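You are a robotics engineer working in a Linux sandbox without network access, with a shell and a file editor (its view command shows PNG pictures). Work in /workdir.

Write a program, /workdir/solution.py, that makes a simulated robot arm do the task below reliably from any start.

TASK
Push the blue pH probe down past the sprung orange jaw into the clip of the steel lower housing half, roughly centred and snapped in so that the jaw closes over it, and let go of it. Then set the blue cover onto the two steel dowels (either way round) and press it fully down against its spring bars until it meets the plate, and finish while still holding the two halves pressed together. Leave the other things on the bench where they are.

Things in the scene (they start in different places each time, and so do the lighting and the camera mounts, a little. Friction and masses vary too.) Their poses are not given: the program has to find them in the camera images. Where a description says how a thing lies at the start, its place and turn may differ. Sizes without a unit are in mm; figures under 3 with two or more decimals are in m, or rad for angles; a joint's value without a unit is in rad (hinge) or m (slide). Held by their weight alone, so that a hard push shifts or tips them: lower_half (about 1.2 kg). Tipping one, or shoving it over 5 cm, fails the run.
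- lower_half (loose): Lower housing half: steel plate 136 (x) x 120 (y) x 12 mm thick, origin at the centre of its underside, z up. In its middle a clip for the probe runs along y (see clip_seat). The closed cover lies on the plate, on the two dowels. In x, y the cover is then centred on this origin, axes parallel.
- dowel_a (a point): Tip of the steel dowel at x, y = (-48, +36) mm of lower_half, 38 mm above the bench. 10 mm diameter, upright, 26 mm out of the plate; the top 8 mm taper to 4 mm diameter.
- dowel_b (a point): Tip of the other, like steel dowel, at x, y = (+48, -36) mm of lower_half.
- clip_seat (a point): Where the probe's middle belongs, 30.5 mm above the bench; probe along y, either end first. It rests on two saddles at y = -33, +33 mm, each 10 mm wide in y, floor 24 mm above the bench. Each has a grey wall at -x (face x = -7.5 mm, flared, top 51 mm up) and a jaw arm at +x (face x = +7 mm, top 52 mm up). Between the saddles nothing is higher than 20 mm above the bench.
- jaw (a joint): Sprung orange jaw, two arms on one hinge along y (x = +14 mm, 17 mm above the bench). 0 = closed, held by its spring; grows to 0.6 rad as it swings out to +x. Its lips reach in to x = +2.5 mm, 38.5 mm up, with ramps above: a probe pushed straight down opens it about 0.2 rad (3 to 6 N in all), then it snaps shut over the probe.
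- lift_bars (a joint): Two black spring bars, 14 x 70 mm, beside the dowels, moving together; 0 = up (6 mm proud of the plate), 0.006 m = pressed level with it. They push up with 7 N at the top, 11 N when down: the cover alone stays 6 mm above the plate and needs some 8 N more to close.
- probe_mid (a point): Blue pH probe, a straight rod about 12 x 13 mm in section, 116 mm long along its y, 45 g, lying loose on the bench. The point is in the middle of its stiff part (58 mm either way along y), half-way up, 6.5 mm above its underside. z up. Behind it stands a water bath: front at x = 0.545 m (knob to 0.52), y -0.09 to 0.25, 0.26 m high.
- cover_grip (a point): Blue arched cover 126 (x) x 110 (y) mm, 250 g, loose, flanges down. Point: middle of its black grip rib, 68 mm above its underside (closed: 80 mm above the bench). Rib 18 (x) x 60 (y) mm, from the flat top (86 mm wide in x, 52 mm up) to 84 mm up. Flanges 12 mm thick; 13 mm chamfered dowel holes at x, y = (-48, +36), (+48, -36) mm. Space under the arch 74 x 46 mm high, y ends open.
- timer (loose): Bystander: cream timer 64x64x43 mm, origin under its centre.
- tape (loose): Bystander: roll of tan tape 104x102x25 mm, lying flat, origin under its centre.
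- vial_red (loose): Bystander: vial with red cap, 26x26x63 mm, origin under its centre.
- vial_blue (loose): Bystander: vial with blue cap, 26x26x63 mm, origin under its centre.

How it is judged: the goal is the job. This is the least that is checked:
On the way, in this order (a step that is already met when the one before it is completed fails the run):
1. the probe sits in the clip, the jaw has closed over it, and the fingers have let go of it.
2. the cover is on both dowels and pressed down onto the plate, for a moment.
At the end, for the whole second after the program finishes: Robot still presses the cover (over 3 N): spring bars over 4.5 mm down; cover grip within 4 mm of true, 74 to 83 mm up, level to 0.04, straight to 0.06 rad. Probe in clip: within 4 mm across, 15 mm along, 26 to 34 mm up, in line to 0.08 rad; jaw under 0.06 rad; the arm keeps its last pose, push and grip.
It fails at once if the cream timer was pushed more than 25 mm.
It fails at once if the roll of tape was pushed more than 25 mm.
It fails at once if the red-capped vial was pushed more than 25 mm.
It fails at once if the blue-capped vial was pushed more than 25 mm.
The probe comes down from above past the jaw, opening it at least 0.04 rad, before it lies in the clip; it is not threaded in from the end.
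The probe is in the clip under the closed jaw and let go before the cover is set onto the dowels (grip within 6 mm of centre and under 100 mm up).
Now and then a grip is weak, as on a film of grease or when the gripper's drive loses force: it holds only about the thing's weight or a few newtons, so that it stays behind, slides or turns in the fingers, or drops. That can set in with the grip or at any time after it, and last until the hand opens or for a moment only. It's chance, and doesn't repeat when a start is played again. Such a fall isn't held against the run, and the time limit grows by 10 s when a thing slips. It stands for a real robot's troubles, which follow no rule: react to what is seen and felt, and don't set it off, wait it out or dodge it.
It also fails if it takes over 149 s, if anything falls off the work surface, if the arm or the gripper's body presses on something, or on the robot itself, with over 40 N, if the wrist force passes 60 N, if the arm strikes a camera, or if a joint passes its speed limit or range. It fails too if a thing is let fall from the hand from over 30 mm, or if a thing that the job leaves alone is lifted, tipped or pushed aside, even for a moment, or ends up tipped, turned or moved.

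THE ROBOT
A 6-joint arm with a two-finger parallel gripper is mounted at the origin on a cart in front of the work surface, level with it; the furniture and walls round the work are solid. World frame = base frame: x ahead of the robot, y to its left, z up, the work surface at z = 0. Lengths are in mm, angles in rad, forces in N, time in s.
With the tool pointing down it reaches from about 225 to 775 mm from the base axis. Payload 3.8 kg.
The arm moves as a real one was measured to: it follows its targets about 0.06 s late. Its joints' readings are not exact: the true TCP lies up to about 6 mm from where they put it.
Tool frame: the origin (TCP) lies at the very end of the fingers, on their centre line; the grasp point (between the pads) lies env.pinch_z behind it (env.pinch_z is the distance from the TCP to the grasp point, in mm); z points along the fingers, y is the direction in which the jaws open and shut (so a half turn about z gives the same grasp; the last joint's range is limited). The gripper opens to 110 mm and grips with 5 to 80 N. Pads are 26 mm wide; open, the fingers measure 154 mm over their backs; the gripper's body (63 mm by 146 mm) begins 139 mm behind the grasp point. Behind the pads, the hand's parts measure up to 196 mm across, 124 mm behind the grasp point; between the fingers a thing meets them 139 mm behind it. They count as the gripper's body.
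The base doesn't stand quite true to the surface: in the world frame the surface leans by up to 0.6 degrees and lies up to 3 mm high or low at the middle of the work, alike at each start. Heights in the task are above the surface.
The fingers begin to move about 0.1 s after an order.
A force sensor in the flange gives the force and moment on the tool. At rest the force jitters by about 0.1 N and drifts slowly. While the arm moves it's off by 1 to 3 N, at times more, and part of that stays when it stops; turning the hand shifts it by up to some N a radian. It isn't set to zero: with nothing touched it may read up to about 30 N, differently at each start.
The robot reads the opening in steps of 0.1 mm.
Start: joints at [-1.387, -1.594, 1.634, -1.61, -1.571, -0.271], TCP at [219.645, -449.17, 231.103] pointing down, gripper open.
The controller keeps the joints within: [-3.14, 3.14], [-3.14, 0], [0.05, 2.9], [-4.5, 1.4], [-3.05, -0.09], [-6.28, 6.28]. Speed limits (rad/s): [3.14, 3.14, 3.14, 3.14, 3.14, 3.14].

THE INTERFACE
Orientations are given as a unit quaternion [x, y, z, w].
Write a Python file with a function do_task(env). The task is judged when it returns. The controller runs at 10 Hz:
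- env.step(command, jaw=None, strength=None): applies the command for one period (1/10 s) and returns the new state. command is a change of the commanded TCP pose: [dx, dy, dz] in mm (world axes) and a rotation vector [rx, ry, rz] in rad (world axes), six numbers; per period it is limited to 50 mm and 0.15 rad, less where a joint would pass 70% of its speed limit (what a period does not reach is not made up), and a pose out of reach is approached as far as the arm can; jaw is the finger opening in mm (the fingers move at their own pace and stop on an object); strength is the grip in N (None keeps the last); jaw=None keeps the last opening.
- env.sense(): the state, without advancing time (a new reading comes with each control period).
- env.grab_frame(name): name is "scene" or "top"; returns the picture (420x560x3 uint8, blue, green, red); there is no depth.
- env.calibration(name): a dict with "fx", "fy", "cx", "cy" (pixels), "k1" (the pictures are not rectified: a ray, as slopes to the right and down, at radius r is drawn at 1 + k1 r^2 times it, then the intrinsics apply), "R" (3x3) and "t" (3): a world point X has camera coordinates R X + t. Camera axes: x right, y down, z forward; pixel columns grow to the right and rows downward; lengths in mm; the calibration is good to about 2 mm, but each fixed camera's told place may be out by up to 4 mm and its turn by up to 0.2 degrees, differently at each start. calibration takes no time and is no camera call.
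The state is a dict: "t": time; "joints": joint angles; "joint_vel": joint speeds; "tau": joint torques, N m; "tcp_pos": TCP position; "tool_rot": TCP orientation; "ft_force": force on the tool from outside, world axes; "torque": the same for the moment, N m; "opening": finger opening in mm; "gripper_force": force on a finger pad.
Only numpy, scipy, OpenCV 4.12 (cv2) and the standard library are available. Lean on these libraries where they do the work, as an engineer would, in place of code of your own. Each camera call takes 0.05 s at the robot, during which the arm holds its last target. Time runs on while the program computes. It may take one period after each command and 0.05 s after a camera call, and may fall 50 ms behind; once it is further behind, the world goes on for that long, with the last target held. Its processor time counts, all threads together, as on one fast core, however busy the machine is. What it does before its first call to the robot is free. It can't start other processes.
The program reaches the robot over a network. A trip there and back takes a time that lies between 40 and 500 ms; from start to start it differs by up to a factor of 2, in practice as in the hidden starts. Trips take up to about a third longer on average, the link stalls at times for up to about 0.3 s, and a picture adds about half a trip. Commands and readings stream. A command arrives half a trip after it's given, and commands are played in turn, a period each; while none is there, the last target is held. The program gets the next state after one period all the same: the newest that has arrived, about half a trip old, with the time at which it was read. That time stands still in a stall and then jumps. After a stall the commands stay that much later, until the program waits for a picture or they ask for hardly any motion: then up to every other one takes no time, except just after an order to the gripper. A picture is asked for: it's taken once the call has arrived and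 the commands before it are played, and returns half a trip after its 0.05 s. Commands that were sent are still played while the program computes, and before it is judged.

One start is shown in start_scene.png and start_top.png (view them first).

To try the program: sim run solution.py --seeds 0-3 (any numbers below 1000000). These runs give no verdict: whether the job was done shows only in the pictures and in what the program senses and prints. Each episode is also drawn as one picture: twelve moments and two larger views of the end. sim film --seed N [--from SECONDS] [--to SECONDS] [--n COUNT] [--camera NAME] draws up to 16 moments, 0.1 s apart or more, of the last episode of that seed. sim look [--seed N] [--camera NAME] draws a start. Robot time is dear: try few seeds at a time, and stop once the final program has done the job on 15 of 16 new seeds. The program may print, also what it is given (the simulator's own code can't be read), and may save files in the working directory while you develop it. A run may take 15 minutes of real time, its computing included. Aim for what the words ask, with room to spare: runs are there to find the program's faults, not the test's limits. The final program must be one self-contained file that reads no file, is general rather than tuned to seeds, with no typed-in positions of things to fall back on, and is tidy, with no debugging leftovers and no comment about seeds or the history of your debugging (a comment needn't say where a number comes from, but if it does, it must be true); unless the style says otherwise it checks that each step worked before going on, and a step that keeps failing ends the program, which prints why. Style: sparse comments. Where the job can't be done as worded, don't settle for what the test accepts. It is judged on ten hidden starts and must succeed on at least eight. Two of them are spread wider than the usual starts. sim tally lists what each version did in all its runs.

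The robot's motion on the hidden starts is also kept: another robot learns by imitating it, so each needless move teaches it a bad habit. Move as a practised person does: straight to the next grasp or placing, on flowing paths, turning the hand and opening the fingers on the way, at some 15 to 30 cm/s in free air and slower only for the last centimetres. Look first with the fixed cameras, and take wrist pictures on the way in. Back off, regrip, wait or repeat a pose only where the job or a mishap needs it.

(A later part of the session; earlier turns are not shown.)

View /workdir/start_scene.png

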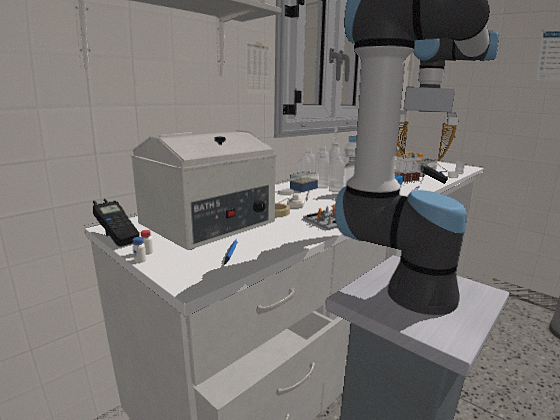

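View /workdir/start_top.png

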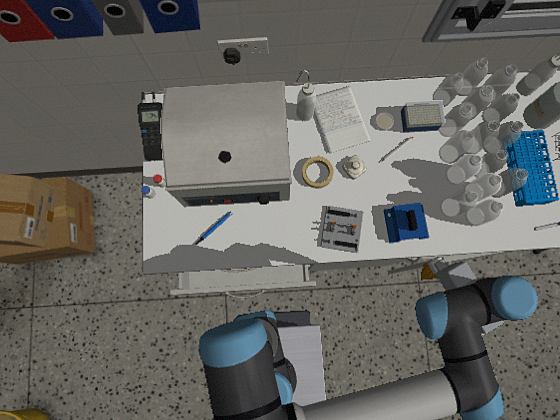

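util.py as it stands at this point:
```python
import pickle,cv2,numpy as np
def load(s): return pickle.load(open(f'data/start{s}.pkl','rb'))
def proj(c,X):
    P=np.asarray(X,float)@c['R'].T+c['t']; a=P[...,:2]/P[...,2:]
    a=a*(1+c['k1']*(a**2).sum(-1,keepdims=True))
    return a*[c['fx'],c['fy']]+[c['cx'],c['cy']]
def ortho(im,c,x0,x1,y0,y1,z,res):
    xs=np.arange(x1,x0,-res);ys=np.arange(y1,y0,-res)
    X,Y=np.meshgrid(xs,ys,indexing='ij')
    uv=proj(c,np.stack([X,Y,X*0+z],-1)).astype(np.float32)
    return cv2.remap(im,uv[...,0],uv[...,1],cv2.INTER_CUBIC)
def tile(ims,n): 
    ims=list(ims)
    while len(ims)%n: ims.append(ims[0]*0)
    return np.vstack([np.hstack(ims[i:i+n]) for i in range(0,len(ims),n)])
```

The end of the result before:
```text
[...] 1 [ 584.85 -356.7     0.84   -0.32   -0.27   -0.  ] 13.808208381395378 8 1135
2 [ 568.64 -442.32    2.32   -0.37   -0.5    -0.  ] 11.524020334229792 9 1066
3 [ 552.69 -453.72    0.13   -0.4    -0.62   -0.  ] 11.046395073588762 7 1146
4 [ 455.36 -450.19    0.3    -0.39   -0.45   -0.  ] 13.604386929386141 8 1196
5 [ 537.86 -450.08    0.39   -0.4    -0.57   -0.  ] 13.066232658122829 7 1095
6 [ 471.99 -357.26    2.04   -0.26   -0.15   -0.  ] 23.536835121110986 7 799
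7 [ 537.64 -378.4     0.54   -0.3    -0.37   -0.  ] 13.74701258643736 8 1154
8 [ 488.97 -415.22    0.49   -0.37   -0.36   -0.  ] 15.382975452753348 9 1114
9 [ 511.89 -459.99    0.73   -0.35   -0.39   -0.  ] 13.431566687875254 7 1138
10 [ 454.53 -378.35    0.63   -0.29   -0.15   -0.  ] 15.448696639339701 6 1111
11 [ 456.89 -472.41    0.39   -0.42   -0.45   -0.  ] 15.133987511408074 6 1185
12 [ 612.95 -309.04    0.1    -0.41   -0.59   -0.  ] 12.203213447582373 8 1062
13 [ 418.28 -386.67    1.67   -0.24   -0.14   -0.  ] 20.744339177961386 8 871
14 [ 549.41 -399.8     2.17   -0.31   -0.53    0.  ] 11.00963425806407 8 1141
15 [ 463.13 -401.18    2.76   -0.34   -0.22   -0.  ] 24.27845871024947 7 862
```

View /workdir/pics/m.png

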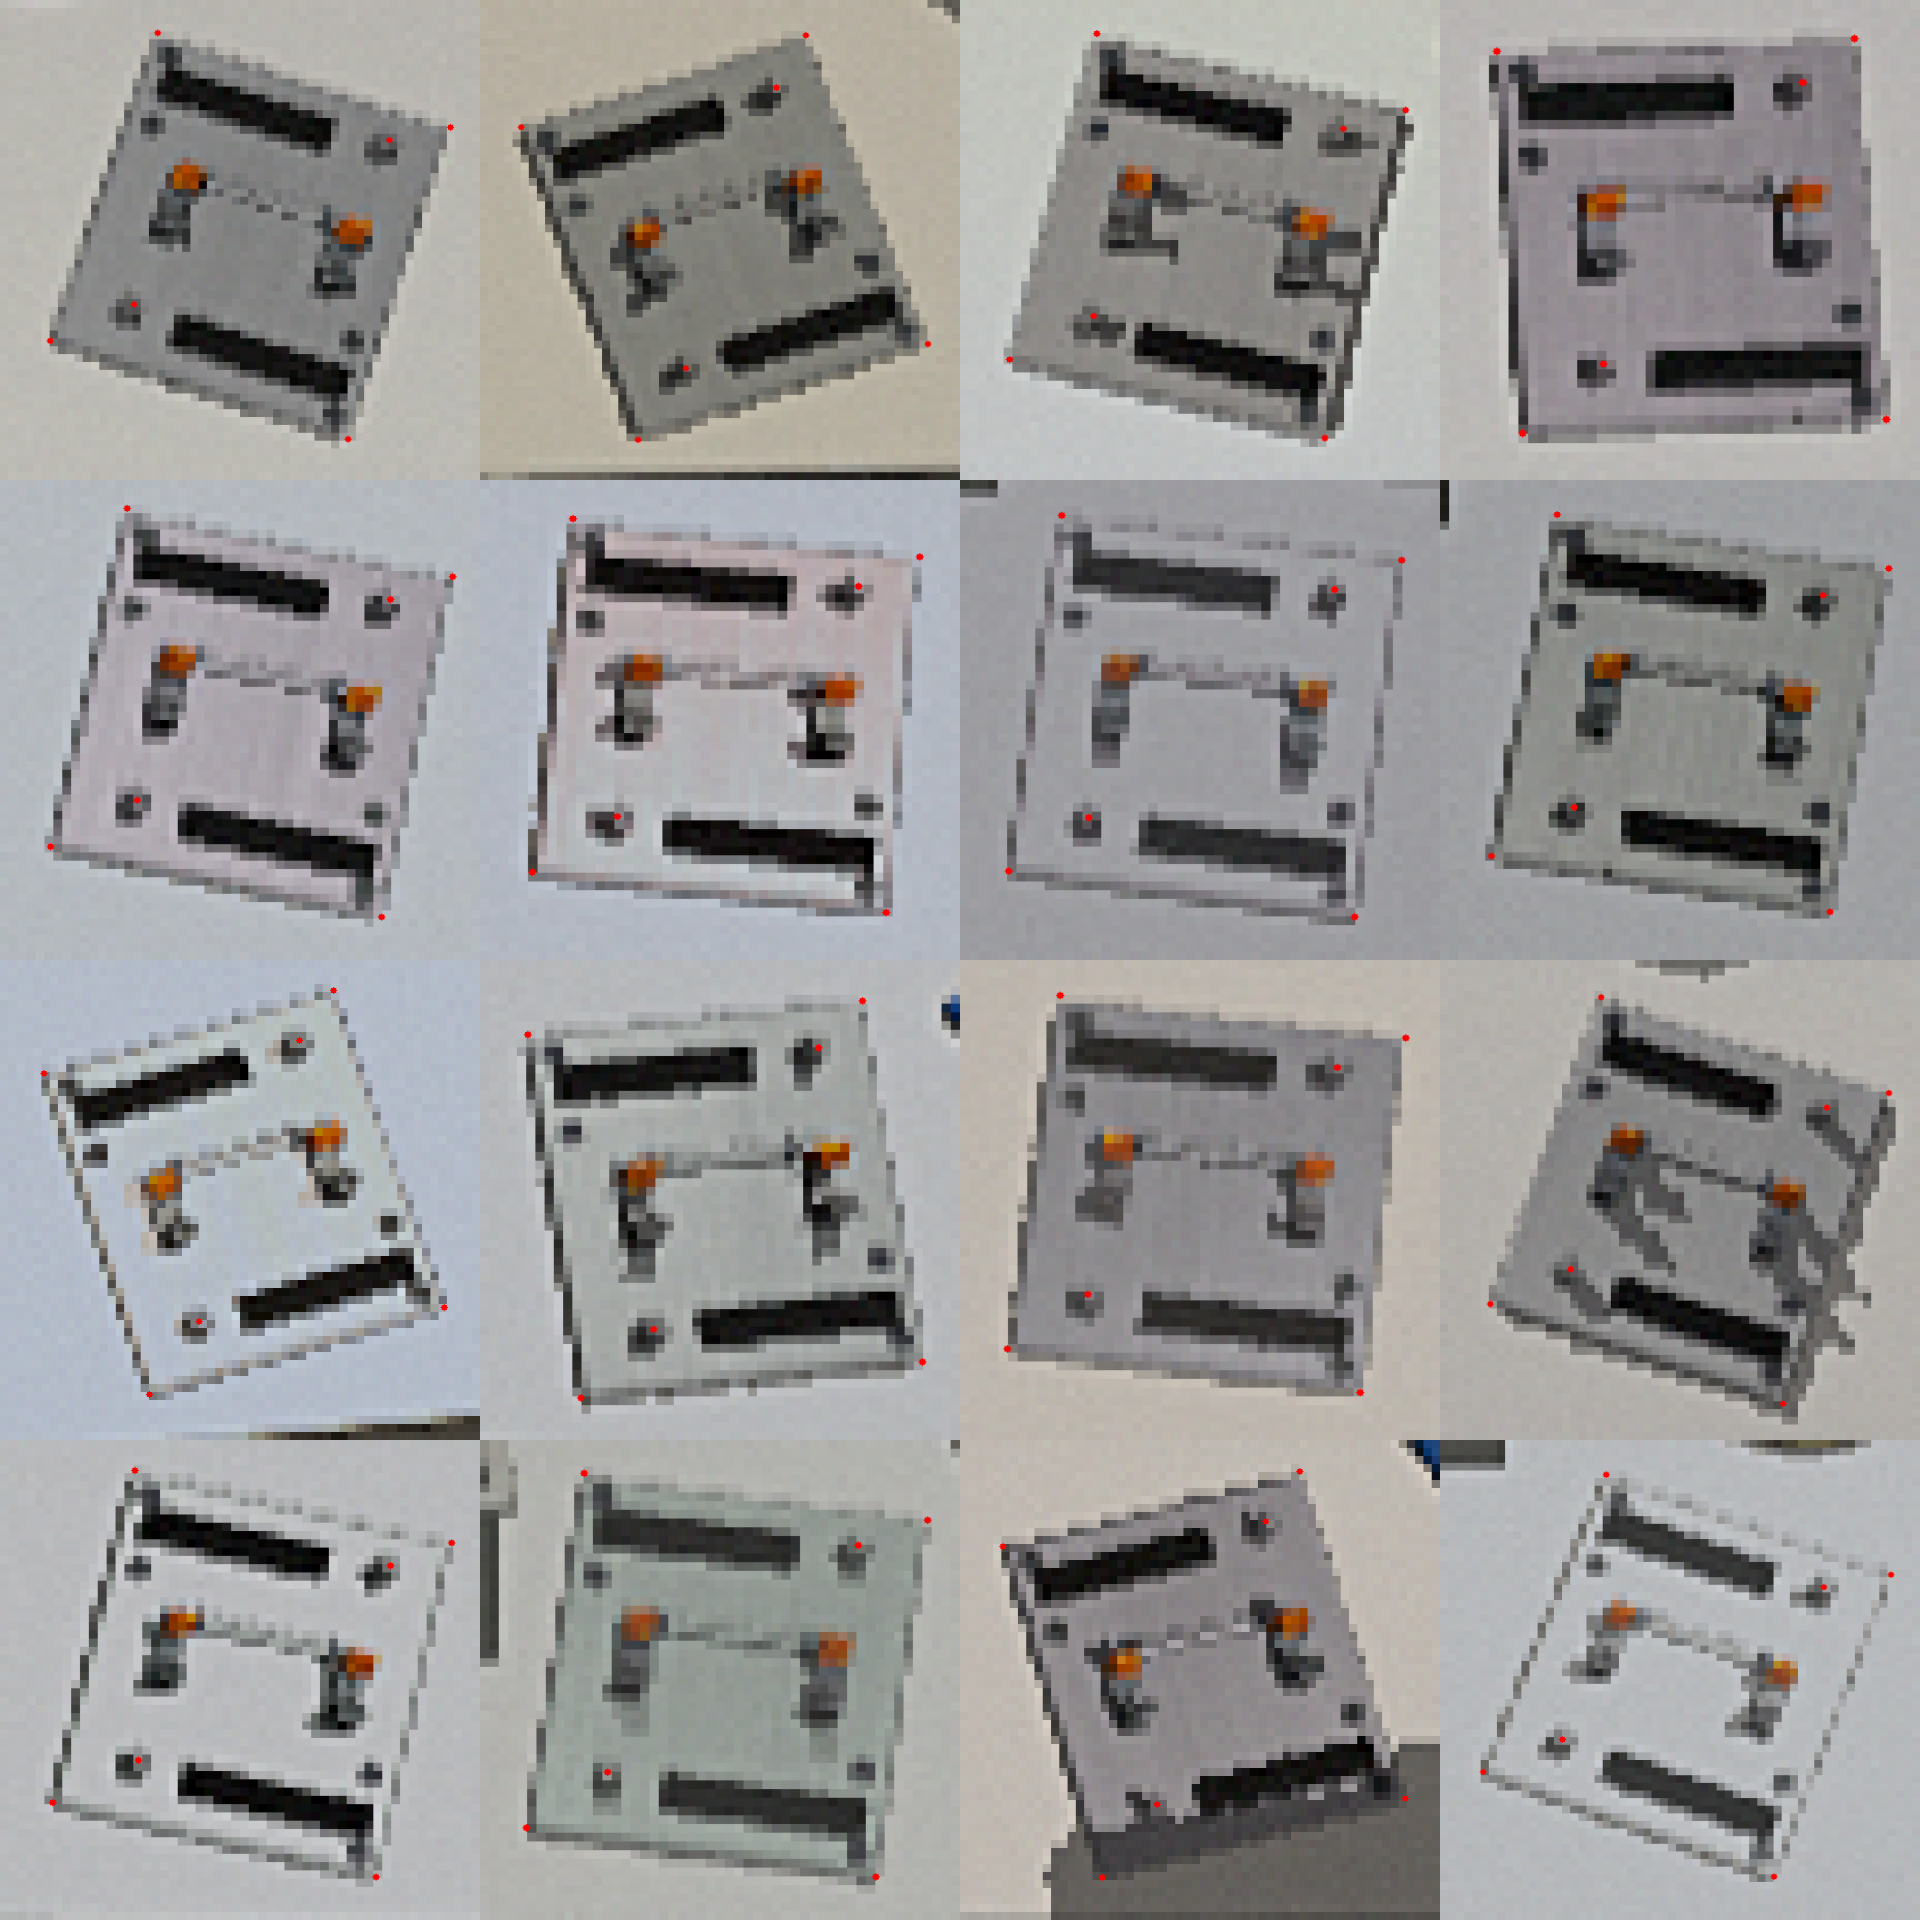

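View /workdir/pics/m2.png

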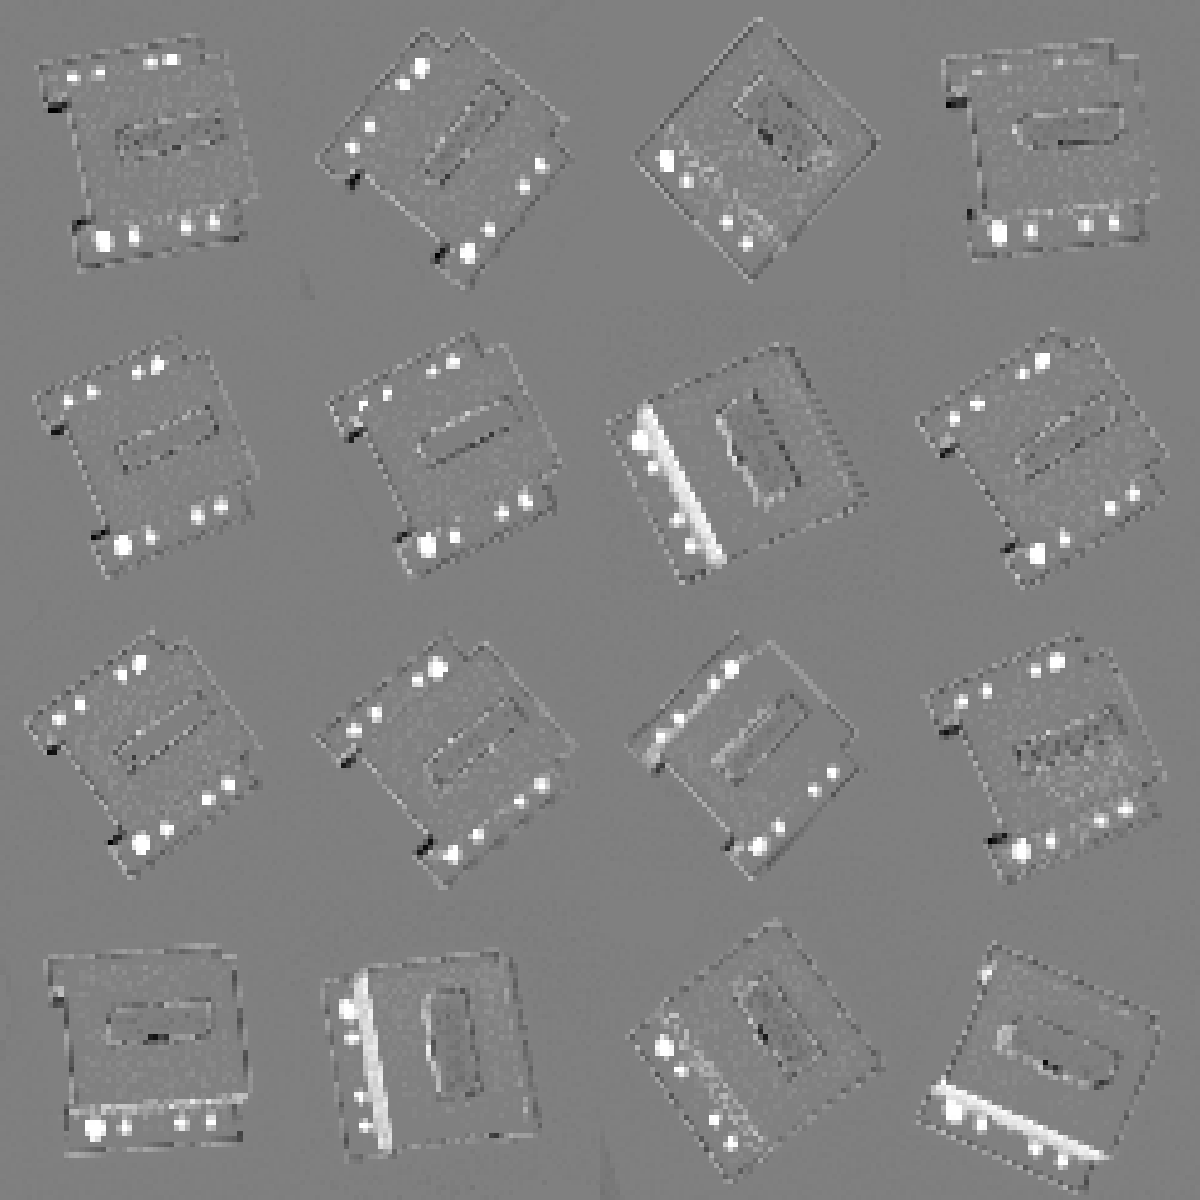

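```bash
cd /workdir; cat > exp1.py <<'E'
import numpy as np, pickle
from scipy.spatial.transform import Rotation as Rot
def down(psi): c,s=np.cos(psi),np.sin(psi); return Rot.from_matrix([[-s,c,0],[c,s,0],[0,0,-1]])
def do_task(env):
    s=env.sense(); P=s['tcp_pos'].copy(); R=Rot.from_quat(s['tool_rot']); L=[]; I={}
    def st(p,r=None,**k):
        nonlocal P,R,s
        r=R if r is None else r
        s=env.step(np.r_[p-P,(r*R.inv()).as_rotvec()],**k); P=np.array(p,float);R=r; L.append((P,dict(s)))
    def mv(p,r=None,n=10,**k):
        p0,r0=P,R; w=((R if r is None else r)*r0.inv()).as_rotvec()
        for i in range(1,n+1):
            a=.5-.5*np.cos(np.pi*i/n); st(p0+a*(np.array(p)-p0),Rot.from_rotvec(a*w)*r0,**k)
    def hold(n,**k):
        for i in range(n): st(P,**k)
    def pic(n):
        hold(2); I[n]=[env.grab_frame(c) for c in('top','scene')]+[env.sense(),len(L)]
    def touch(v,F,zmin):
        for i in range(5): st(P-[0,0,v/10])
        f0=s['ft_force']
        while s['ft_force'][2]-f0[2]<F and P[2]>zmin: st(P-[0,0,v/10])
        hold(8)
    try:
        mv([425,208,120],down(0.02),30,jaw=40); mv([425,208,25]); pic('hover')
        mv([425,208,10]); touch(3,3,-10); pic('touch'); z0=P[2]; mv(P+[0,0,3],n=3); hold(15,jaw=0,strength=30); pic('grip')
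        mv(P+[0,0,70]); pic('lift')
        mv([488.8,-264.4,75],down(-.29),25); mv([488.8,-264.4,z0+65],n=5); pic('clip')
        touch(4,12,z0+22); pic('in'); hold(10,jaw=25); mv(P+[0,0,100]); pic('out')
        mv([568.6,-442.3,125],down(2.32-np.pi),15,jaw=45); mv([568.6,-442.3,z0+60]); pic('cov'); hold(15,jaw=0,strength=50)
        mv(P+[0,0,70]); pic('covlift'); mv([488.8,-264.4,z0+130],down(-.29),15); mv([488.8,-264.4,z0+108],n=6); pic('covhover')
        touch(4,18,z0+68); pic('end')
    finally: pickle.dump((L,I,{c:env.calibration(c) for c in('top','scene')}),open('/workdir/data/exp1.pkl','wb'))
E
sim run exp1.py --seeds 2; python3 - <<'E'
from util import *
np.set_printoptions(precision=2,suppress=True,linewidth=200)
L,I,C=pickle.load(open('data/exp1.pkl','rb'))
marks={v[3]:k for k,v in I.items()}
for i,(P,s) in enumerate(L):
    if i in marks: print('---',marks[i])
    if i%2==0: print(i,'%.2f'%s['t'],P,s['tcp_pos']-P,s['ft_force']-L[0][1]['ft_force'],s['torque']-L[0][1]['torque'],'%.1f %.1f'%(s['opening'],s['gripper_force']))
E
```

```text
seed 2: ran (65.19 s)
  peaks (forces smoothed over 0.04 s; joint_speed as a share of its limit): {'wrist_N': 41.68, 'joint_speed': 0.41}
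seed 2 drawn, picture: /workdir/pics/film_19_2.png
1 run
0 0.00 [ 220.21 -447.37  230.8 ] [-0.56 -1.8   0.3 ] [0. 0. 0.] [0. 0. 0.] 110.5 0.0
2 0.00 [ 224.67 -433.09  228.38] [ -5.03 -16.08   2.72] [0. 0. 0.] [0. 0. 0.] 110.5 0.0
4 0.08 [ 233.4  -405.15  223.66] [-13.76 -44.02   7.44] [ 0.23 -0.11 -0.21] [-0.  0. -0.] 110.5 0.0
6 0.42 [ 246.02 -364.77  216.83] [-25.85 -82.72  13.98] [-0.02  0.04 -0.  ] [ 0.06 -0.02 -0.01] 96.2 0.0
8 0.60 [ 261.97 -313.72  208.2 ] [ -39.99 -127.89   21.54] [-0.39 -1.14 -0.2 ] [-0.14  0.05 -0.01] 43.8 0.0
10 0.85 [ 280.56 -254.23  198.15] [ -49.52 -158.58   26.78] [-0.05 -0.73  0.23] [-0.02 -0.   -0.01] 40.0 0.0
12 1.03 [ 300.98 -188.9   187.1 ] [ -62.58 -200.44   33.84] [-0.21 -1.63  0.47] [-0.17  0.08 -0.01] 40.0 0.0
14 1.22 [ 322.32 -120.59  175.55] [ -71.01 -227.71   38.52] [-0.98 -1.56  0.26] [-0.05  0.03 -0.  ] 40.0 0.0
16 1.41 [343.67 -52.27 164.  ] [ -76.08 -244.31   41.37] [ 0.36 -1.95 -1.  ] [ 0.02 -0.04 -0.01] 40.0 0.0
18 1.65 [364.09  13.06 152.96] [ -72.99 -234.72   39.74] [-0.59 -0.84 -0.06] [-0.    0.04 -0.  ] 40.0 0.0
20 1.81 [382.68  72.55 142.9 ] [ -74.92 -241.31   40.85] [ 0.82 -0.57 -1.  ] [ 0.03 -0.06 -0.02] 40.0 0.0
22 2.02 [398.63 123.6  134.27] [ -68.57 -221.03   37.41] [-1.51 -0.   -0.15] [ 0.06  0.02 -0.02] 40.0 0.0
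24 2.22 [411.24 163.98 127.44] [ -60.12 -193.9    32.85] [-0.36 -0.04 -0.69] [ 0.1  -0.01 -0.01] 40.0 0.0
26 2.42 [419.97 191.92 122.72] [ -48.31 -155.7    26.41] [-1.06  0.94  0.26] [ 0.2  -0.   -0.02] 40.0 0.0
28 2.62 [424.44 206.2  120.3 ] [ -35.89 -115.65   19.63] [-0.32 -0.22  0.16] [ 0.17 -0.05 -0.02] 40.0 0.0
30 2.76 [425.   208.   117.68] [-25.68 -82.59  16.34] [-0.28  0.6  -1.31] [ 0.18 -0.02 -0.01] 40.0 0.0
32 2.90 [425.   208.   100.42] [-16.55 -53.22  28.61] [-1.17 -0.27 -0.49] [ 0.11 -0.04 -0.02] 40.0 0.0
34 3.23 [425.  208.   72.5] [-2.73 -8.64 48.93] [-0.27 -1.23 -0.23] [ 0.27 -0.06 -0.03] 40.0 0.0
36 3.43 [425.   208.    44.58] [-0.11 -0.27 75.37] [-0.21 -0.58  0.41] [ 0.2  -0.03 -0.03] 40.0 0.0
38 3.64 [425.   208.    27.32] [ 0.17  0.05 83.91] [-0.57 -1.22  1.8 ] [ 0.12 -0.03 -0.02] 40.0 0.0
40 3.82 [425. 208.  25.] [ 0.15  0.03 66.52] [-0.91 -0.52  1.03] [ 0.09 -0.01 -0.02] 40.0 0.0
--- hover
42 5.75 [425.   208.    24.63] [-0.01  0.    0.36] [-0.18 -0.87  0.69] [ 0.1  -0.01 -0.01] 40.0 0.0
44 5.95 [425.   208.    21.91] [-0.   -0.    3.09] [-0.35 -0.38  0.67] [ 0.1  -0.02 -0.01] 40.0 0.0
46 6.15 [425.  208.   17.5] [-0.  -0.   7.5] [-0.14 -0.36  0.67] [ 0.1  -0.02 -0.01] 40.0 0.0
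48 6.35 [425.   208.    13.09] [ 0.01  0.01 11.76] [-0.21 -0.29  0.8 ] [ 0.1  -0.01 -0.01] 40.0 0.0
50 6.55 [425.   208.    10.37] [ 0.03  0.01 12.51] [-0.18 -0.78  0.31] [ 0.1  -0.02 -0.02] 40.0 0.0
52 6.75 [425.  208.    9.7] [0.01 0.   9.14] [ 0.05 -0.6   0.21] [ 0.11 -0.01 -0.01] 40.0 0.0
54 6.96 [425.  208.    9.1] [-0.01 -0.    5.01] [-0.3  -0.43  0.42] [ 0.1  -0.03 -0.02] 40.0 0.0
56 7.08 [425.  208.    8.5] [ 0.01 -0.    3.72] [-0.83 -0.65  0.57] [ 0.11 -0.02 -0.02] 40.0 0.0
58 7.36 [425.  208.    7.9] [-0.02 -0.01  2.01] [-0.97 -0.59  0.46] [ 0.1  -0.02 -0.02] 40.0 0.0
60 7.46 [425.  208.    7.3] [-0.    0.    2.32] [-0.78 -0.36  0.46] [ 0.1  -0.03 -0.02] 40.0 0.0
62 7.69 [425.  208.    6.7] [ 0.   -0.    2.22] [-1.12 -0.77  0.52] [ 0.1  -0.02 -0.02] 40.0 0.0
64 7.91 [425.  208.    6.1] [0.   0.   2.17] [-0.83 -0.66  0.13] [ 0.11 -0.01 -0.02] 40.0 0.0
66 8.15 [425.  208.    5.5] [-0.01  0.    2.04] [-0.32 -0.8   0.41] [ 0.1  -0.02 -0.02] 40.0 0.0
68 8.34 [425.  208.    4.9] [-0.    0.    2.07] [-0.84 -0.78  0.29] [ 0.11 -0.02 -0.02] 40.0 0.0
70 8.50 [425.  208.    4.3] [-0.   0.   2.2] [-0.36 -0.88  0.11] [ 0.1  -0.02 -0.03] 40.0 0.0
72 8.70 [425.  208.    3.7] [ 0.  -0.   2.2] [-0.48 -1.11  0.31] [ 0.1  -0.01 -0.03] 40.0 0.0
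74 8.94 [425.  208.    3.1] [0.1  0.02 2.22] [-1.81 -1.35  4.89] [ 0.    0.5  -0.03] 40.0 2.4
76 9.14 [425.  208.    3.1] [0.22 0.05 1.86] [-3.78 -1.89 10.99] [-0.16  1.25 -0.01] 40.0 5.4
78 9.34 [425.  208.    3.1] [0.34 0.08 1.52] [-6.57 -2.4  17.94] [-0.36  2.14 -0.02] 40.0 8.8
80 9.54 [425.  208.    3.1] [0.45 0.1  1.2 ] [-9.71 -3.45 25.24] [-0.6   3.16 -0.01] 40.0 12.6
82 9.73 [425.  208.    3.1] [0.5  0.1  1.09] [-11.16  -3.66  28.09] [-0.7   3.57 -0.01] 40.0 13.9
84 9.96 [425.  208.    3.1] [0.5  0.11 1.1 ] [-10.86  -3.48  27.98] [-0.7   3.56 -0.  ] 40.0 13.9
--- touch
86 11.83 [425.   208.     5.35] [ 0.5   0.11 -1.15] [-10.74  -3.64  28.25] [-0.7   3.57 -0.01] 40.0 13.9
88 12.03 [425.  208.    6.1] [ 0.5   0.11 -1.9 ] [-10.82  -3.48  28.11] [-0.7   3.56 -0.01] 40.0 13.9
90 12.19 [425.  208.    6.1] [ 0.5   0.11 -1.9 ] [-11.1   -3.21  28.16] [-0.7   3.57  0.  ] 40.0 13.9
92 12.47 [425.  208.    6.1] [ 0.08  0.03 -0.46] [-1.02 -1.53  0.91] [ 0.06  0.16 -0.02] 40.0 0.4
94 12.68 [425.  208.    6.1] [0.01 0.   0.03] [-0.52 -1.04  0.  ] [ 0.11 -0.02 -0.03] 23.1 0.0
96 12.88 [425.  208.    6.1] [ 0.01 -0.    0.01] [-0.5  -1.2   0.06] [ 0.1  -0.01 -0.03] 10.1 30.0
98 13.08 [425.  208.    6.1] [ 0.01 -0.    0.01] [-0.34 -1.23 -0.14] [ 0.1  -0.01 -0.03] 10.1 30.0
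100 13.26 [425.  208.    6.1] [0.01 0.01 0.01] [-0.5  -0.99  0.32] [ 0.11 -0.01 -0.02] 10.1 30.0
102 13.44 [425.  208.    6.1] [ 0.01 -0.    0.01] [-0.44 -1.11  0.2 ] [ 0.11 -0.01 -0.02] 10.1 30.0
104 13.67 [425.  208.    6.1] [ 0.01 -0.    0.01] [-0.41 -1.11  0.25] [ 0.11 -0.   -0.03] 10.1 30.0
--- grip
106 15.79 [425.   208.    12.78] [ 0.01  0.   -6.67] [-0.56 -1.15  0.34] [ 0.1  -0.   -0.02] 10.1 30.0
108 15.99 [425.   208.    30.28] [  0.01  -0.   -24.17] [-0.62 -1.06  0.21] [ 0.11 -0.01 -0.03] 10.1 30.0
110 16.23 [425.   208.    51.92] [ -0.11  -0.02 -45.49] [-0.69 -1.22 -0.42] [ 0.11  0.   -0.02] 10.1 30.0
112 16.42 [425.   208.    69.42] [ -0.18  -0.04 -56.41] [-0.3  -0.93 -1.15] [ 0.1   0.01 -0.02] 10.1 30.0
114 16.64 [425.  208.   76.1] [ -0.16  -0.03 -46.61] [-0.48 -1.18 -1.29] [ 0.11  0.01 -0.02] 10.1 30.0
116 16.79 [425.  208.   76.1] [  0.    -0.   -30.42] [-0.63 -1.28 -0.98] [ 0.1  -0.01 -0.02] 10.1 30.0
--- lift
118 18.80 [426.   200.58  76.08] [-1.03  7.41 -0.01] [-0.48 -0.9  -0.88] [ 0.11 -0.   -0.02] 10.1 30.0
120 18.97 [428.95 178.78  76.03] [-3.98 29.21  0.04] [-0.44 -0.58 -0.89] [ 0.11 -0.   -0.02] 10.1 30.0
122 19.20 [433.65 143.98  75.95] [-8.59 63.46  0.12] [-0.83 -0.64 -0.65] [ 0.14 -0.   -0.02] 10.1 30.0
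124 19.40 [439.81  98.36  75.84] [-13.86 102.39   0.19] [-0.32 -1.36 -0.48] [-0.01 -0.02 -0.02] 10.1 30.0
126 19.61 [447.04  44.79  75.72] [-18.97 140.23   0.27] [-0.57 -1.01 -0.54] [ 0.14 -0.02 -0.01] 10.1 30.0
128 19.80 [454.9  -13.37  75.58] [-22.65 168.18   0.37] [-0.73 -0.4  -0.02] [ 0.14 -0.02 -0.02] 10.1 30.0
130 19.98 [462.88 -72.46  75.45] [-26.34 195.6    0.45] [-0.58 -0.61 -0.63] [ 0.15 -0.03 -0.02] 10.1 30.0
132 20.10 [ 470.48 -128.77   75.32] [-30.8  228.87   0.53] [-1.06  0.38 -0.6 ] [ 0.24  0.02 -0.01] 10.1 30.0
134 20.39 [ 477.23 -178.76   75.2 ] [-26.74 199.32   0.45] [-0.65 -0.08 -0.93] [ 0.15  0.02 -0.02] 10.1 30.0
136 20.53 [ 482.71 -219.29   75.11] [-26.53 198.23   0.47] [-0.36 -0.39 -1.43] [ 0.15 -0.02 -0.02] 10.1 30.0
138 20.79 [ 486.56 -247.81   75.04] [-20.25 151.16   0.37] [-0.97  0.12 -0.51] [ 0.07  0.   -0.02] 10.1 30.0
140 21.00 [ 488.55 -262.54   75.  ] [-14.72 109.78   0.26] [-0.66 -1.18  0.17] [ 0.04 -0.01 -0.02] 10.1 30.0
142 21.21 [ 488.8  -264.4    74.34] [-8.6  64.03  0.79] [-1.54 -0.91  0.02] [ 0.03 -0.03 -0.03] 10.1 30.0
144 21.39 [ 488.8  -264.4    70.48] [-4.29 31.74  4.55] [-1.05 -1.78 -0.84] [-0.01 -0.03 -0.02] 10.1 30.0
146 21.48 [ 488.8 -264.4   68.1] [-2.67 19.59  6.89] [-1.16 -1.81 -0.3 ] [ 0.   -0.05 -0.03] 10.1 30.0
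148 21.79 [ 488.8 -264.4   68.1] [-0.07  0.25  6.81] [-1.19 -1.42 -0.19] [ 0.06 -0.03 -0.02] 10.1 30.0
--- clip
150 23.98 [ 488.8 -264.4   67.3] [-0.02  0.02  0.77] [-1.35 -1.26  0.  ] [ 0.16 -0.03 -0.02] 10.1 30.0
152 24.17 [ 488.8 -264.4   66.5] [-0.03  0.02  1.56] [-0.93 -1.13 -0.05] [ 0.16 -0.03 -0.03] 10.1 30.0
154 24.37 [ 488.8 -264.4   65.7] [-0.01  0.01  2.29] [-0.94 -1.18  0.02] [ 0.16 -0.04 -0.03] 10.1 30.0
156 24.43 [ 488.8 -264.4   64.9] [-0.02  0.01  2.84] [-1.14 -1.2  -0.06] [ 0.15 -0.03 -0.03] 10.1 30.0
158 24.62 [ 488.8 -264.4   64.1] [-0.03  0.03  3.15] [-0.85 -1.13  0.33] [ 0.16 -0.03 -0.03] 10.1 30.0
160 24.94 [ 488.8 -264.4   63.3] [-0.02  0.02  2.9 ] [-0.86 -1.19 -0.11] [ 0.16 -0.04 -0.03] 10.1 30.0
162 25.06 [ 488.8 -264.4   62.5] [-0.02  0.02  3.23] [-1.05 -1.39 -0.06] [ 0.16 -0.02 -0.03] 10.1 30.0
164 25.37 [ 488.8 -264.4   61.7] [-0.02  0.02  2.79] [-1.18 -1.17 -0.23] [ 0.16 -0.02 -0.03] 10.1 30.0
166 25.52 [ 488.8 -264.4   60.9] [-0.02  0.02  2.96] [-1.08 -1.18  0.17] [ 0.16 -0.03 -0.03] 10.1 30.0
168 25.71 [ 488.8 -264.4   60.1] [-0.02  0.02  3.03] [-1.23 -1.32  0.12] [ 0.16 -0.03 -0.03] 10.1 30.0
170 25.89 [ 488.8 -264.4   59.3] [-0.02  0.02  3.09] [-0.88 -1.03 -0.1 ] [ 0.16 -0.03 -0.03] 10.1 30.0
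172 26.18 [ 488.8 -264.4   58.5] [-0.02  0.02  2.76] [-1.02 -1.58 -0.07] [ 0.17 -0.03 -0.03] 10.1 30.0
174 26.35 [ 488.8 -264.4   57.7] [-0.03  0.02  2.86] [-1.01 -1.5  -0.03] [ 0.16 -0.03 -0.03] 10.1 30.0
176 26.53 [ 488.8 -264.4   56.9] [-0.02  0.02  2.93] [-1.18 -1.33 -0.16] [ 0.17 -0.03 -0.04] 10.1 30.0
178 26.77 [ 488.8 -264.4   56.1] [-0.02  0.02  2.79] [-1.29 -1.86  0.09] [ 0.16 -0.02 -0.04] 10.1 30.0
180 26.98 [ 488.8 -264.4   55.3] [0.01 0.   2.77] [-1.59 -1.29  1.02] [ 0.24  0.   -0.02] 10.1 30.0
182 27.02 [ 488.8 -264.4   54.5] [ 0.02 -0.01  3.47] [-1.72 -1.61  1.2 ] [ 0.28  0.03 -0.03] 10.1 30.0
184 27.35 [ 488.8 -264.4   53.7] [-0.16  0.05  2.87] [-3.06 -0.78  1.26] [0.44 0.57 0.04] 10.1 30.0
186 27.58 [ 488.8 -264.4   52.9] [-0.18  0.06  2.75] [-3.28 -0.82  1.57] [0.47 0.63 0.04] 10.1 30.0
188 27.67 [ 488.8 -264.4   52.1] [-0.18  0.06  3.22] [-3.06 -0.63  2.19] [0.48 0.66 0.05] 10.1 30.0
190 27.90 [ 488.8 -264.4   51.3] [-0.19  0.06  3.09] [-3.49 -0.67  2.38] [0.52 0.74 0.06] 10.1 30.0
192 28.18 [ 488.8 -264.4   50.5] [-0.21  0.06  2.81] [-3.51 -0.25  2.81] [0.58 0.86 0.07] 10.1 30.0
194 28.36 [ 488.8 -264.4   49.7] [-0.23  0.05  2.89] [-4.16 -0.12  3.26] [0.61 0.94 0.07] 10.1 30.0
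196 28.52 [ 488.8 -264.4   48.9] [-0.24  0.03  3.07] [-3.62 -0.58  2.7 ] [0.51 0.94 0.03] 10.1 30.0
198 28.70 [ 488.8 -264.4   48.1] [-0.24  0.04  3.1 ] [-3.7  -0.8   3.04] [0.51 0.92 0.  ] 10.1 30.0
200 28.97 [ 488.8 -264.4   47.3] [-0.27  0.03  2.84] [-4.3  -0.27  3.46] [0.57 1.09 0.01] 10.1 30.0
202 29.18 [ 488.8 -264.4   46.5] [-0.22  0.03  2.76] [-3.41 -0.52  3.3 ] [0.48 0.82 0.01] 10.1 30.0
204 29.38 [ 488.8 -264.4   45.7] [-0.11 -0.04  2.9 ] [-3.64 -0.66  4.34] [0.47 0.8  0.02] 10.1 30.0
206 29.57 [ 488.8 -264.4   44.9] [ 0.06 -0.09  2.99] [-1.6  -1.08  2.67] [0.18 0.08 0.05] 10.1 30.0
208 29.75 [ 488.8 -264.4   44.1] [ 0.23 -0.17  3.19] [-0.65 -1.38  3.67] [ 0.13 -0.22  0.07] 10.1 30.0
210 29.95 [ 488.8 -264.4   43.3] [ 0.42 -0.26  3.35] [ 0.01 -1.58  5.16] [ 0.07 -0.52  0.06] 10.1 30.0
212 30.16 [ 488.8 -264.4   42.5] [ 0.6  -0.36  3.64] [-1.09 -0.17 10.92] [ 0.48 -0.13  0.04] 10.1 30.0
214 30.36 [ 488.8 -264.4   42.1] [ 0.48 -0.27  2.94] [ 1.04 -2.2   2.23] [-0.16 -0.87 -0.01] 10.1 30.0
216 30.57 [ 488.8 -264.4   42.1] [ 0.5  -0.26  2.02] [ 1.68 -2.4   1.96] [-0.14 -0.97 -0.  ] 10.1 30.0
218 30.63 [ 488.8 -264.4   42.1] [ 0.5  -0.26  1.76] [ 1.07 -2.14  2.31] [-0.14 -0.99 -0.  ] 10.1 30.0
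220 30.98 [ 488.8 -264.4   42.1] [ 0.52 -0.26  0.44] [ 1.84 -2.18  2.31] [-0.18 -1.06 -0.  ] 10.1 30.0
222 31.18 [ 488.8 -264.4   42.1] [ 0.53 -0.26  0.4 ] [ 1.6  -2.22  2.39] [-0.17 -1.05  0.  ] 10.1 30.0
--- in
224 33.18 [ 488.8 -264.4   42.1] [ 0.52 -0.26  0.4 ] [ 1.74 -2.07  2.39] [-0.17 -1.05 -0.  ] 10.1 30.0
226 33.36 [ 488.8 -264.4   42.1] [ 0.53 -0.26  0.4 ] [ 1.88 -2.29  2.06] [-0.17 -1.05  0.  ] 10.1 30.0
228 33.42 [ 488.8 -264.4   42.1] [ 0.53 -0.26  0.4 ] [ 2.03 -2.53  2.38] [-0.16 -1.05  0.  ] 10.1 30.0
230 33.75 [ 488.8 -264.4   42.1] [ 0.22 -0.12  0.22] [-0.84 -1.35 -0.1 ] [ 0.16 -0.02 -0.03] 18.0 0.0
232 33.98 [ 488.8 -264.4   42.1] [-0.  0.  0.] [-0.72 -1.17  0.37] [ 0.16 -0.03 -0.02] 25.0 0.0
234 34.16 [ 488.8  -264.4    44.55] [-0.    0.   -2.44] [-1.04 -1.16 -0.02] [ 0.16 -0.03 -0.02] 25.0 0.0
236 34.31 [ 488.8  -264.4    62.71] [ -0.     0.   -20.61] [-1.12 -1.13 -0.06] [ 0.16 -0.03 -0.03] 25.0 0.0
238 34.52 [ 488.8 -264.4   92.1] [ -0.   0. -50.] [-0.92 -1.55  0.51] [ 0.16 -0.02 -0.03] 25.0 0.0
240 34.76 [ 488.8  -264.4   121.49] [  0.02  -0.02 -77.2 ] [-1.21 -0.97  0.3 ] [ 0.16 -0.03 -0.02] 25.0 0.0
242 34.98 [ 488.8  -264.4   139.65] [ -0.18   0.15 -86.94] [-1.76 -0.28 -1.31] [ 0.18 -0.02 -0.03] 25.0 0.0
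244 35.08 [ 488.8 -264.4  142.1] [ -0.1    0.08 -78.06] [-1.44 -1.07 -1.27] [ 0.17 -0.02 -0.02] 25.0 0.0
--- out
246 37.18 [ 489.67 -266.34  141.91] [-0.87  1.94  0.18] [-0.48 -1.2  -0.24] [ 0.16 -0.01 -0.02] 25.0 0.0
248 37.36 [ 496.42 -281.39  140.47] [-7.62 16.99  1.63] [-0.66 -0.78 -0.06] [ 0.16 -0.03 -0.02] 25.0 0.0
250 37.59 [ 508.75 -308.88  137.83] [-19.95  44.48   4.27] [-0.78 -1.11 -0.39] [ 0.16 -0.02 -0.03] 25.0 0.0
252 37.82 [ 524.53 -344.05  134.44] [-35.4   78.98   7.62] [-0.84 -0.8  -0.02] [ 0.2  -0.   -0.03] 25.0 0.0
254 37.99 [ 541.03 -380.84  130.91] [-48.97 109.13  10.57] [-1.17 -2.09 -0.02] [-0.02 -0.09 -0.03] 44.1 0.0
256 38.22 [ 555.4  -412.87  127.83] [-58.71 131.17  12.77] [-2.01 -0.34  0.44] [ 0.3   0.02 -0.02] 45.0 0.0
258 38.46 [ 565.15 -434.61  125.74] [-53.05 118.51  11.54] [-1.   -1.16 -0.74] [ 0.22 -0.04 -0.02] 45.0 0.0
260 38.58 [ 568.6 -442.3  125. ] [-46.62 104.13  10.13] [-1.42 -0.4   0.64] [ 0.22 -0.04 -0.02] 45.0 0.0
262 38.85 [ 568.6  -442.3   119.09] [-24.9   55.59  11.31] [-1.78 -1.54 -0.74] [ 0.2  -0.08 -0.03] 45.0 0.0
264 39.07 [ 568.6  -442.3   103.61] [-10.35  23.    23.54] [-2.24 -1.43  0.04] [ 0.21 -0.1  -0.03] 45.0 0.0
266 39.28 [ 568.6  -442.3    84.49] [-1.74  3.72 40.77] [-2.09 -1.81 -0.74] [ 0.16 -0.18 -0.04] 45.0 0.0
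268 39.40 [ 568.6  -442.3    69.01] [-0.19  0.26 55.84] [-2.2  -1.65  0.47] [ 0.16 -0.14 -0.03] 45.0 0.0
270 39.65 [ 568.6 -442.3   63.1] [ 0.08 -0.09 53.74] [-1.89 -1.5   0.99] [ 0.24 -0.11 -0.02] 45.0 0.0
272 39.87 [ 568.6 -442.3   63.1] [ 0.04 -0.05 35.68] [-1.98 -1.25 -0.27] [ 0.24 -0.11 -0.02] 45.0 0.0
--- cov
274 41.85 [ 568.6 -442.3   63.1] [-0.  0. -0.] [-1.99 -1.34  0.11] [ 0.25 -0.1  -0.02] 45.0 0.0
276 42.02 [ 568.6 -442.3   63.1] [-0. -0.  0.] [-2.24 -0.97 -0.06] [ 0.26 -0.11 -0.03] 45.0 0.0
278 42.25 [ 568.6 -442.3   63.1] [-0.  0. -0.] [-2.12 -0.99 -0.28] [ 0.25 -0.1  -0.03] 45.0 0.0
280 42.40 [ 568.6 -442.3   63.1] [-0.  0. -0.] [-2.29 -1.05  0.11] [ 0.25 -0.11 -0.03] 22.0 0.0
282 42.55 [ 568.6 -442.3   63.1] [-0.06  0.05 -0.09] [-2.31 -0.96 -0.73] [ 0.3  -0.03 -0.03] 15.8 50.0
284 42.86 [ 568.6 -442.3   63.1] [-0.06  0.06 -0.09] [-1.96 -1.11 -0.45] [ 0.31 -0.03 -0.02] 15.8 50.0
286 42.99 [ 568.6 -442.3   63.1] [-0.06  0.05 -0.09] [-2.3  -1.05 -0.48] [ 0.31 -0.03 -0.02] 15.8 50.0
288 43.22 [ 568.6  -442.3    64.81] [-0.06  0.05 -1.81] [-1.92 -0.96 -0.62] [ 0.31 -0.03 -0.03] 15.8 50.0
290 43.43 [ 568.6  -442.3    77.53] [ -0.06   0.05 -14.52] [-2.34 -1.51 -0.55] [ 0.3  -0.03 -0.02] 15.8 50.0
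292 43.62 [ 568.6 -442.3   98.1] [ -0.06   0.05 -35.09] [-2.21 -1.08 -0.33] [ 0.3  -0.03 -0.03] 15.8 50.0
294 43.79 [ 568.6  -442.3   118.67] [ -0.15   0.16 -55.36] [-1.81 -1.39 -2.39] [ 0.25 -0.08 -0.03] 15.8 50.0
296 44.04 [ 568.6  -442.3   131.39] [ -0.17   0.17 -56.12] [-2.49 -1.36 -2.88] [ 0.23 -0.1  -0.02] 15.8 50.0
298 44.21 [ 568.6 -442.3  133.1] [  0.18  -0.19 -45.65] [-1.98 -1.7  -1.5 ] [ 0.22 -0.12 -0.03] 15.8 50.0
--- covlift
300 46.67 [ 567.73 -440.36  133.1 ] [ 0.78 -1.84 -0.27] [-2.41 -1.2  -2.57] [ 0.25 -0.09 -0.02] 15.8 50.0
302 46.84 [ 560.98 -425.31  133.1 ] [  7.53 -16.89  -0.27] [-2.23 -1.18 -2.3 ] [ 0.24 -0.1  -0.03] 15.8 50.0
304 47.08 [ 548.65 -397.82  133.1 ] [ 19.86 -44.37  -0.27] [-2.54 -1.03 -2.47] [ 0.24 -0.1  -0.03] 15.8 50.0
306 47.27 [ 532.87 -362.65  133.1 ] [ 34.68 -77.52  -0.38] [-1.76 -2.8  -2.46] [ 0.02 -0.18 -0.04] 15.8 50.0
308 47.47 [ 516.37 -325.86  133.1 ] [  45.83 -102.44   -0.36] [-1.69 -2.25 -1.89] [ 0.13 -0.17 -0.04] 15.8 50.0
310 47.59 [ 502.   -293.83  133.1 ] [  53.63 -119.76   -0.33] [-2.39 -3.18 -1.58] [ 0.09 -0.13 -0.04] 15.8 50.0
312 47.78 [ 492.25 -272.09  133.1 ] [  50.15 -111.84   -0.28] [-4.11  3.8  -1.8 ] [ 1.19  0.35 -0.01] 15.8 50.0
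314 47.92 [ 488.8 -264.4  133.1] [ 43.89 -97.99  -0.24] [-1.83 -1.1  -2.31] [ 0.18 -0.06 -0.03] 15.8 50.0
316 48.23 [ 488.8 -264.4  127.6] [ 19.97 -44.32   5.42] [-1.62 -2.5  -2.66] [ 0.07 -0.05 -0.03] 15.8 50.0
318 48.39 [ 488.8 -264.4  116.6] [ 10.28 -22.92  16.36] [-0.7  -1.14 -1.95] [ 0.21 -0.02 -0.03] 15.8 50.0
320 48.66 [ 488.8 -264.4  111.1] [ 0.7  -1.55 21.88] [-1.63 -0.35 -2.85] [ 0.3   0.04 -0.03] 15.8 50.0
322 48.88 [ 488.8 -264.4  111.1] [-0.01  0.04 19.05] [-1.19 -1.29 -1.67] [ 0.15 -0.03 -0.03] 15.8 50.0
--- covhover
324 50.98 [ 488.8 -264.4  110.3] [-0.11  0.1   0.61] [-1.35 -1.04 -2.23] [ 0.16 -0.02 -0.03] 15.8 50.0
326 51.15 [ 488.8 -264.4  109.5] [-0.11  0.1   1.4 ] [-1.21 -0.9  -2.  ] [ 0.16 -0.02 -0.02] 15.8 50.0
328 51.38 [ 488.8 -264.4  108.7] [-0.1   0.09  2.13] [-1.01 -1.07 -1.9 ] [ 0.15 -0.02 -0.02] 15.8 50.0
330 51.53 [ 488.8 -264.4  107.9] [-0.11  0.1   2.34] [-0.9  -1.17 -1.99] [ 0.15 -0.02 -0.02] 15.8 50.0
332 51.77 [ 488.8 -264.4  107.1] [-0.11  0.1   2.44] [-1.02 -1.32 -1.82] [ 0.16 -0.03 -0.03] 15.8 50.0
334 51.93 [ 488.8 -264.4  106.3] [-0.11  0.1   2.94] [-1.01 -1.2  -1.98] [ 0.15 -0.03 -0.03] 15.8 50.0
336 52.17 [ 488.8 -264.4  105.5] [-0.11  0.1   2.8 ] [-0.7  -0.92 -1.69] [ 0.15 -0.03 -0.03] 15.8 50.0
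338 52.37 [ 488.8 -264.4  104.7] [-0.11  0.1   2.84] [-1.19 -1.11 -1.91] [ 0.15 -0.02 -0.03] 15.8 50.0
340 52.51 [ 488.8 -264.4  103.9] [-0.11  0.1   3.07] [-1.   -1.05 -2.03] [ 0.16 -0.03 -0.02] 15.8 50.0
342 52.78 [ 488.8 -264.4  103.1] [-0.11  0.1   2.77] [-1.01 -1.33 -2.07] [ 0.16 -0.02 -0.03] 15.8 50.0
344 52.94 [ 488.8 -264.4  102.3] [-0.11  0.1   2.93] [-1.   -1.32 -1.86] [ 0.16 -0.02 -0.03] 15.8 50.0
346 53.17 [ 488.8 -264.4  101.5] [-0.11  0.1   2.84] [-1.   -1.25 -2.14] [ 0.16 -0.02 -0.03] 15.8 50.0
348 53.39 [ 488.8 -264.4  100.7] [-0.12  0.1   2.73] [-1.2  -0.98 -1.85] [ 0.15 -0.02 -0.03] 15.8 50.0
350 53.54 [ 488.8 -264.4   99.9] [-0.12  0.1   2.93] [-1.05 -0.69 -2.51] [ 0.15 -0.02 -0.02] 15.8 50.0
352 53.70 [ 488.8 -264.4   99.1] [-0.11  0.1   3.1 ] [-1.2  -1.12 -1.87] [ 0.15 -0.03 -0.03] 15.8 50.0
354 53.92 [ 488.8 -264.4   98.3] [-0.12  0.1   3.  ] [-1.06 -0.97 -1.63] [ 0.15 -0.02 -0.03] 15.8 50.0
356 54.08 [ 488.8 -264.4   97.5] [-0.11  0.1   3.17] [-1.07 -1.08 -1.76] [ 0.15 -0.03 -0.03] 15.8 50.0
358 54.37 [ 488.8 -264.4   96.7] [-0.11  0.1   2.84] [-1.2 -1.3 -2. ] [ 0.16 -0.02 -0.03] 15.8 50.0
360 54.52 [ 488.8 -264.4   95.9] [-0.12  0.1   3.04] [-1.18 -1.23 -1.84] [ 0.16 -0.03 -0.03] 15.8 50.0
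362 54.75 [ 488.8 -264.4   95.1] [-0.12  0.1   2.9 ] [-1.32 -1.19 -1.93] [ 0.16 -0.03 -0.03] 15.8 50.0
364 54.99 [ 488.8 -264.4   94.3] [-0.11  0.1   2.73] [-1.49 -1.3  -1.94] [ 0.16 -0.03 -0.03] 15.8 50.0
366 55.17 [ 488.8 -264.4   93.5] [-0.11  0.1   2.84] [-1.52 -1.36 -1.63] [ 0.16 -0.03 -0.03] 15.8 50.0
368 55.35 [ 488.8 -264.4   92.7] [-0.09  0.09  2.91] [-1.4  -1.13 -1.37] [ 0.14 -0.1  -0.03] 15.8 50.0
370 55.59 [ 488.8 -264.4   91.9] [-0.01  0.05  2.82] [-0.4  -1.3  -1.68] [ 0.09 -0.29 -0.06] 15.8 50.0
372 55.75 [ 488.8 -264.4   91.1] [0.06 0.02 3.03] [-0.01 -1.56 -1.02] [ 0.05 -0.44 -0.07] 15.8 50.0
374 55.86 [ 488.8 -264.4   90.3] [ 0.11 -0.    3.44] [ 0.28 -1.66 -0.25] [ 0.02 -0.56 -0.08] 15.8 50.0
376 56.15 [ 488.8 -264.4   89.5] [ 0.26 -0.07  3.18] [ 1.05 -1.81 -0.31] [-0.06 -0.88 -0.12] 15.8 50.0
378 56.39 [ 488.8 -264.4   88.7] [ 0.28 -0.09  3.04] [ 1.25 -1.91 -0.47] [-0.09 -0.88 -0.12] 15.8 50.0
380 56.52 [ 488.8 -264.4   87.9] [ 0.28 -0.09  3.34] [ 1.29 -1.75 -0.64] [-0.09 -0.89 -0.12] 15.8 50.0
382 56.70 [ 488.8 -264.4   87.1] [ 0.2  -0.05  3.31] [ 0.88 -1.44 -1.26] [-0.1  -0.83 -0.1 ] 15.8 50.0
384 56.96 [ 488.8 -264.4   86.3] [ 0.21 -0.03  3.07] [ 1.24 -2.22 -1.64] [-0.09 -0.83 -0.11] 15.8 50.0
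386 57.16 [ 488.8 -264.4   85.5] [ 0.21 -0.03  3.07] [ 1.06 -1.78 -1.88] [-0.08 -0.83 -0.11] 15.8 50.0
388 57.33 [ 488.8 -264.4   84.7] [ 0.21 -0.04  3.17] [ 1.31 -1.95 -1.54] [-0.09 -0.83 -0.11] 15.8 50.0
390 57.48 [ 488.8 -264.4   83.9] [ 0.21 -0.03  3.41] [ 0.94 -1.8  -1.35] [-0.09 -0.84 -0.1 ] 15.8 50.0
392 57.73 [ 488.8 -264.4   83.1] [ 0.21 -0.03  3.17] [ 0.7  -2.06 -1.79] [-0.09 -0.83 -0.1 ] 15.8 50.0
394 57.96 [ 488.8 -264.4   82.3] [ 0.21 -0.03  3.08] [ 0.82 -1.79 -1.32] [-0.09 -0.84 -0.11] 15.8 50.0
396 58.17 [ 488.8 -264.4   81.5] [ 0.21 -0.03  3.04] [ 0.88 -1.72 -1.49] [-0.09 -0.84 -0.1 ] 15.8 50.0
398 58.39 [ 488.8 -264.4   80.7] [ 0.21 -0.03  2.94] [ 0.66 -1.85 -1.27] [-0.08 -0.83 -0.1 ] 15.8 50.0
400 58.59 [ 488.8 -264.4   79.9] [ 0.21 -0.03  2.94] [ 0.97 -1.68 -1.34] [-0.09 -0.83 -0.11] 15.8 50.0
402 58.76 [ 488.8 -264.4   79.1] [ 0.21 -0.04  3.08] [ 0.87 -1.6  -1.23] [-0.09 -0.83 -0.1 ] 15.8 50.0
404 58.93 [ 488.8 -264.4   78.3] [ 0.21 -0.04  3.17] [ 0.95 -1.63 -1.46] [-0.09 -0.83 -0.11] 15.8 50.0
406 59.12 [ 488.8 -264.4   77.5] [ 0.31 -0.1   3.4 ] [ 1.07 -1.07  2.28] [ 0.15 -0.66 -0.12] 15.8 50.0
408 59.33 [ 488.8 -264.4   76.7] [ 0.43 -0.18  3.64] [ 0.51 -0.91  5.58] [ 0.32 -0.44 -0.09] 15.8 50.0
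410 59.55 [ 488.8 -264.4   75.9] [ 0.45 -0.19  3.61] [ 0.91 -1.08  5.5 ] [ 0.36 -0.41 -0.09] 15.8 50.0
412 59.76 [ 488.8 -264.4   75.1] [ 0.47 -0.21  3.62] [ 0.88 -1.07  6.46] [ 0.37 -0.4  -0.08] 15.8 50.0
414 59.99 [ 488.8 -264.4   74.3] [ 0.5  -0.23  3.53] [ 0.91 -1.1   6.5 ] [ 0.38 -0.38 -0.08] 15.8 50.0
416 60.13 [ 488.8 -264.4   73.5] [ 0.51 -0.24  3.79] [ 0.48 -0.69  7.17] [ 0.4  -0.37 -0.07] 15.8 50.0
418 60.31 [ 488.8 -264.4   72.7] [ 0.52 -0.25  3.91] [ 0.79 -0.85  7.12] [ 0.42 -0.39 -0.07] 15.8 50.0
420 60.52 [ 488.8 -264.4   71.9] [ 0.53 -0.26  3.88] [ 0.46 -0.85  8.05] [ 0.46 -0.3  -0.06] 15.8 50.0
422 60.75 [ 488.8 -264.4   71.1] [ 0.54 -0.27  3.81] [ 0.61 -0.83  8.42] [ 0.5  -0.23 -0.06] 15.8 50.0
424 60.96 [ 488.8 -264.4   71.1] [ 0.66 -0.36  3.31] [-2.03  1.08 16.67] [ 1.16  0.55 -0.05] 15.8 50.0
426 61.17 [ 488.8 -264.4   71.1] [ 0.7  -0.42  3.12] [-6.7   4.9  28.32] [ 2.33  2.12 -0.03] 15.8 50.0
428 61.36 [ 488.8 -264.4   71.1] [ 0.85 -0.57  2.91] [-8.56  6.01 35.49] [ 2.7   2.69 -0.03] 15.8 50.1
430 61.58 [ 488.8 -264.4   71.1] [ 1.07 -0.79  2.76] [-9.29  6.28 40.58] [ 2.87  2.93 -0.03] 15.9 50.1
432 61.78 [ 488.8 -264.4   71.1] [ 1.07 -0.79  2.77] [-8.94  6.3  40.38] [ 2.85  2.91 -0.02] 15.9 50.1
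```

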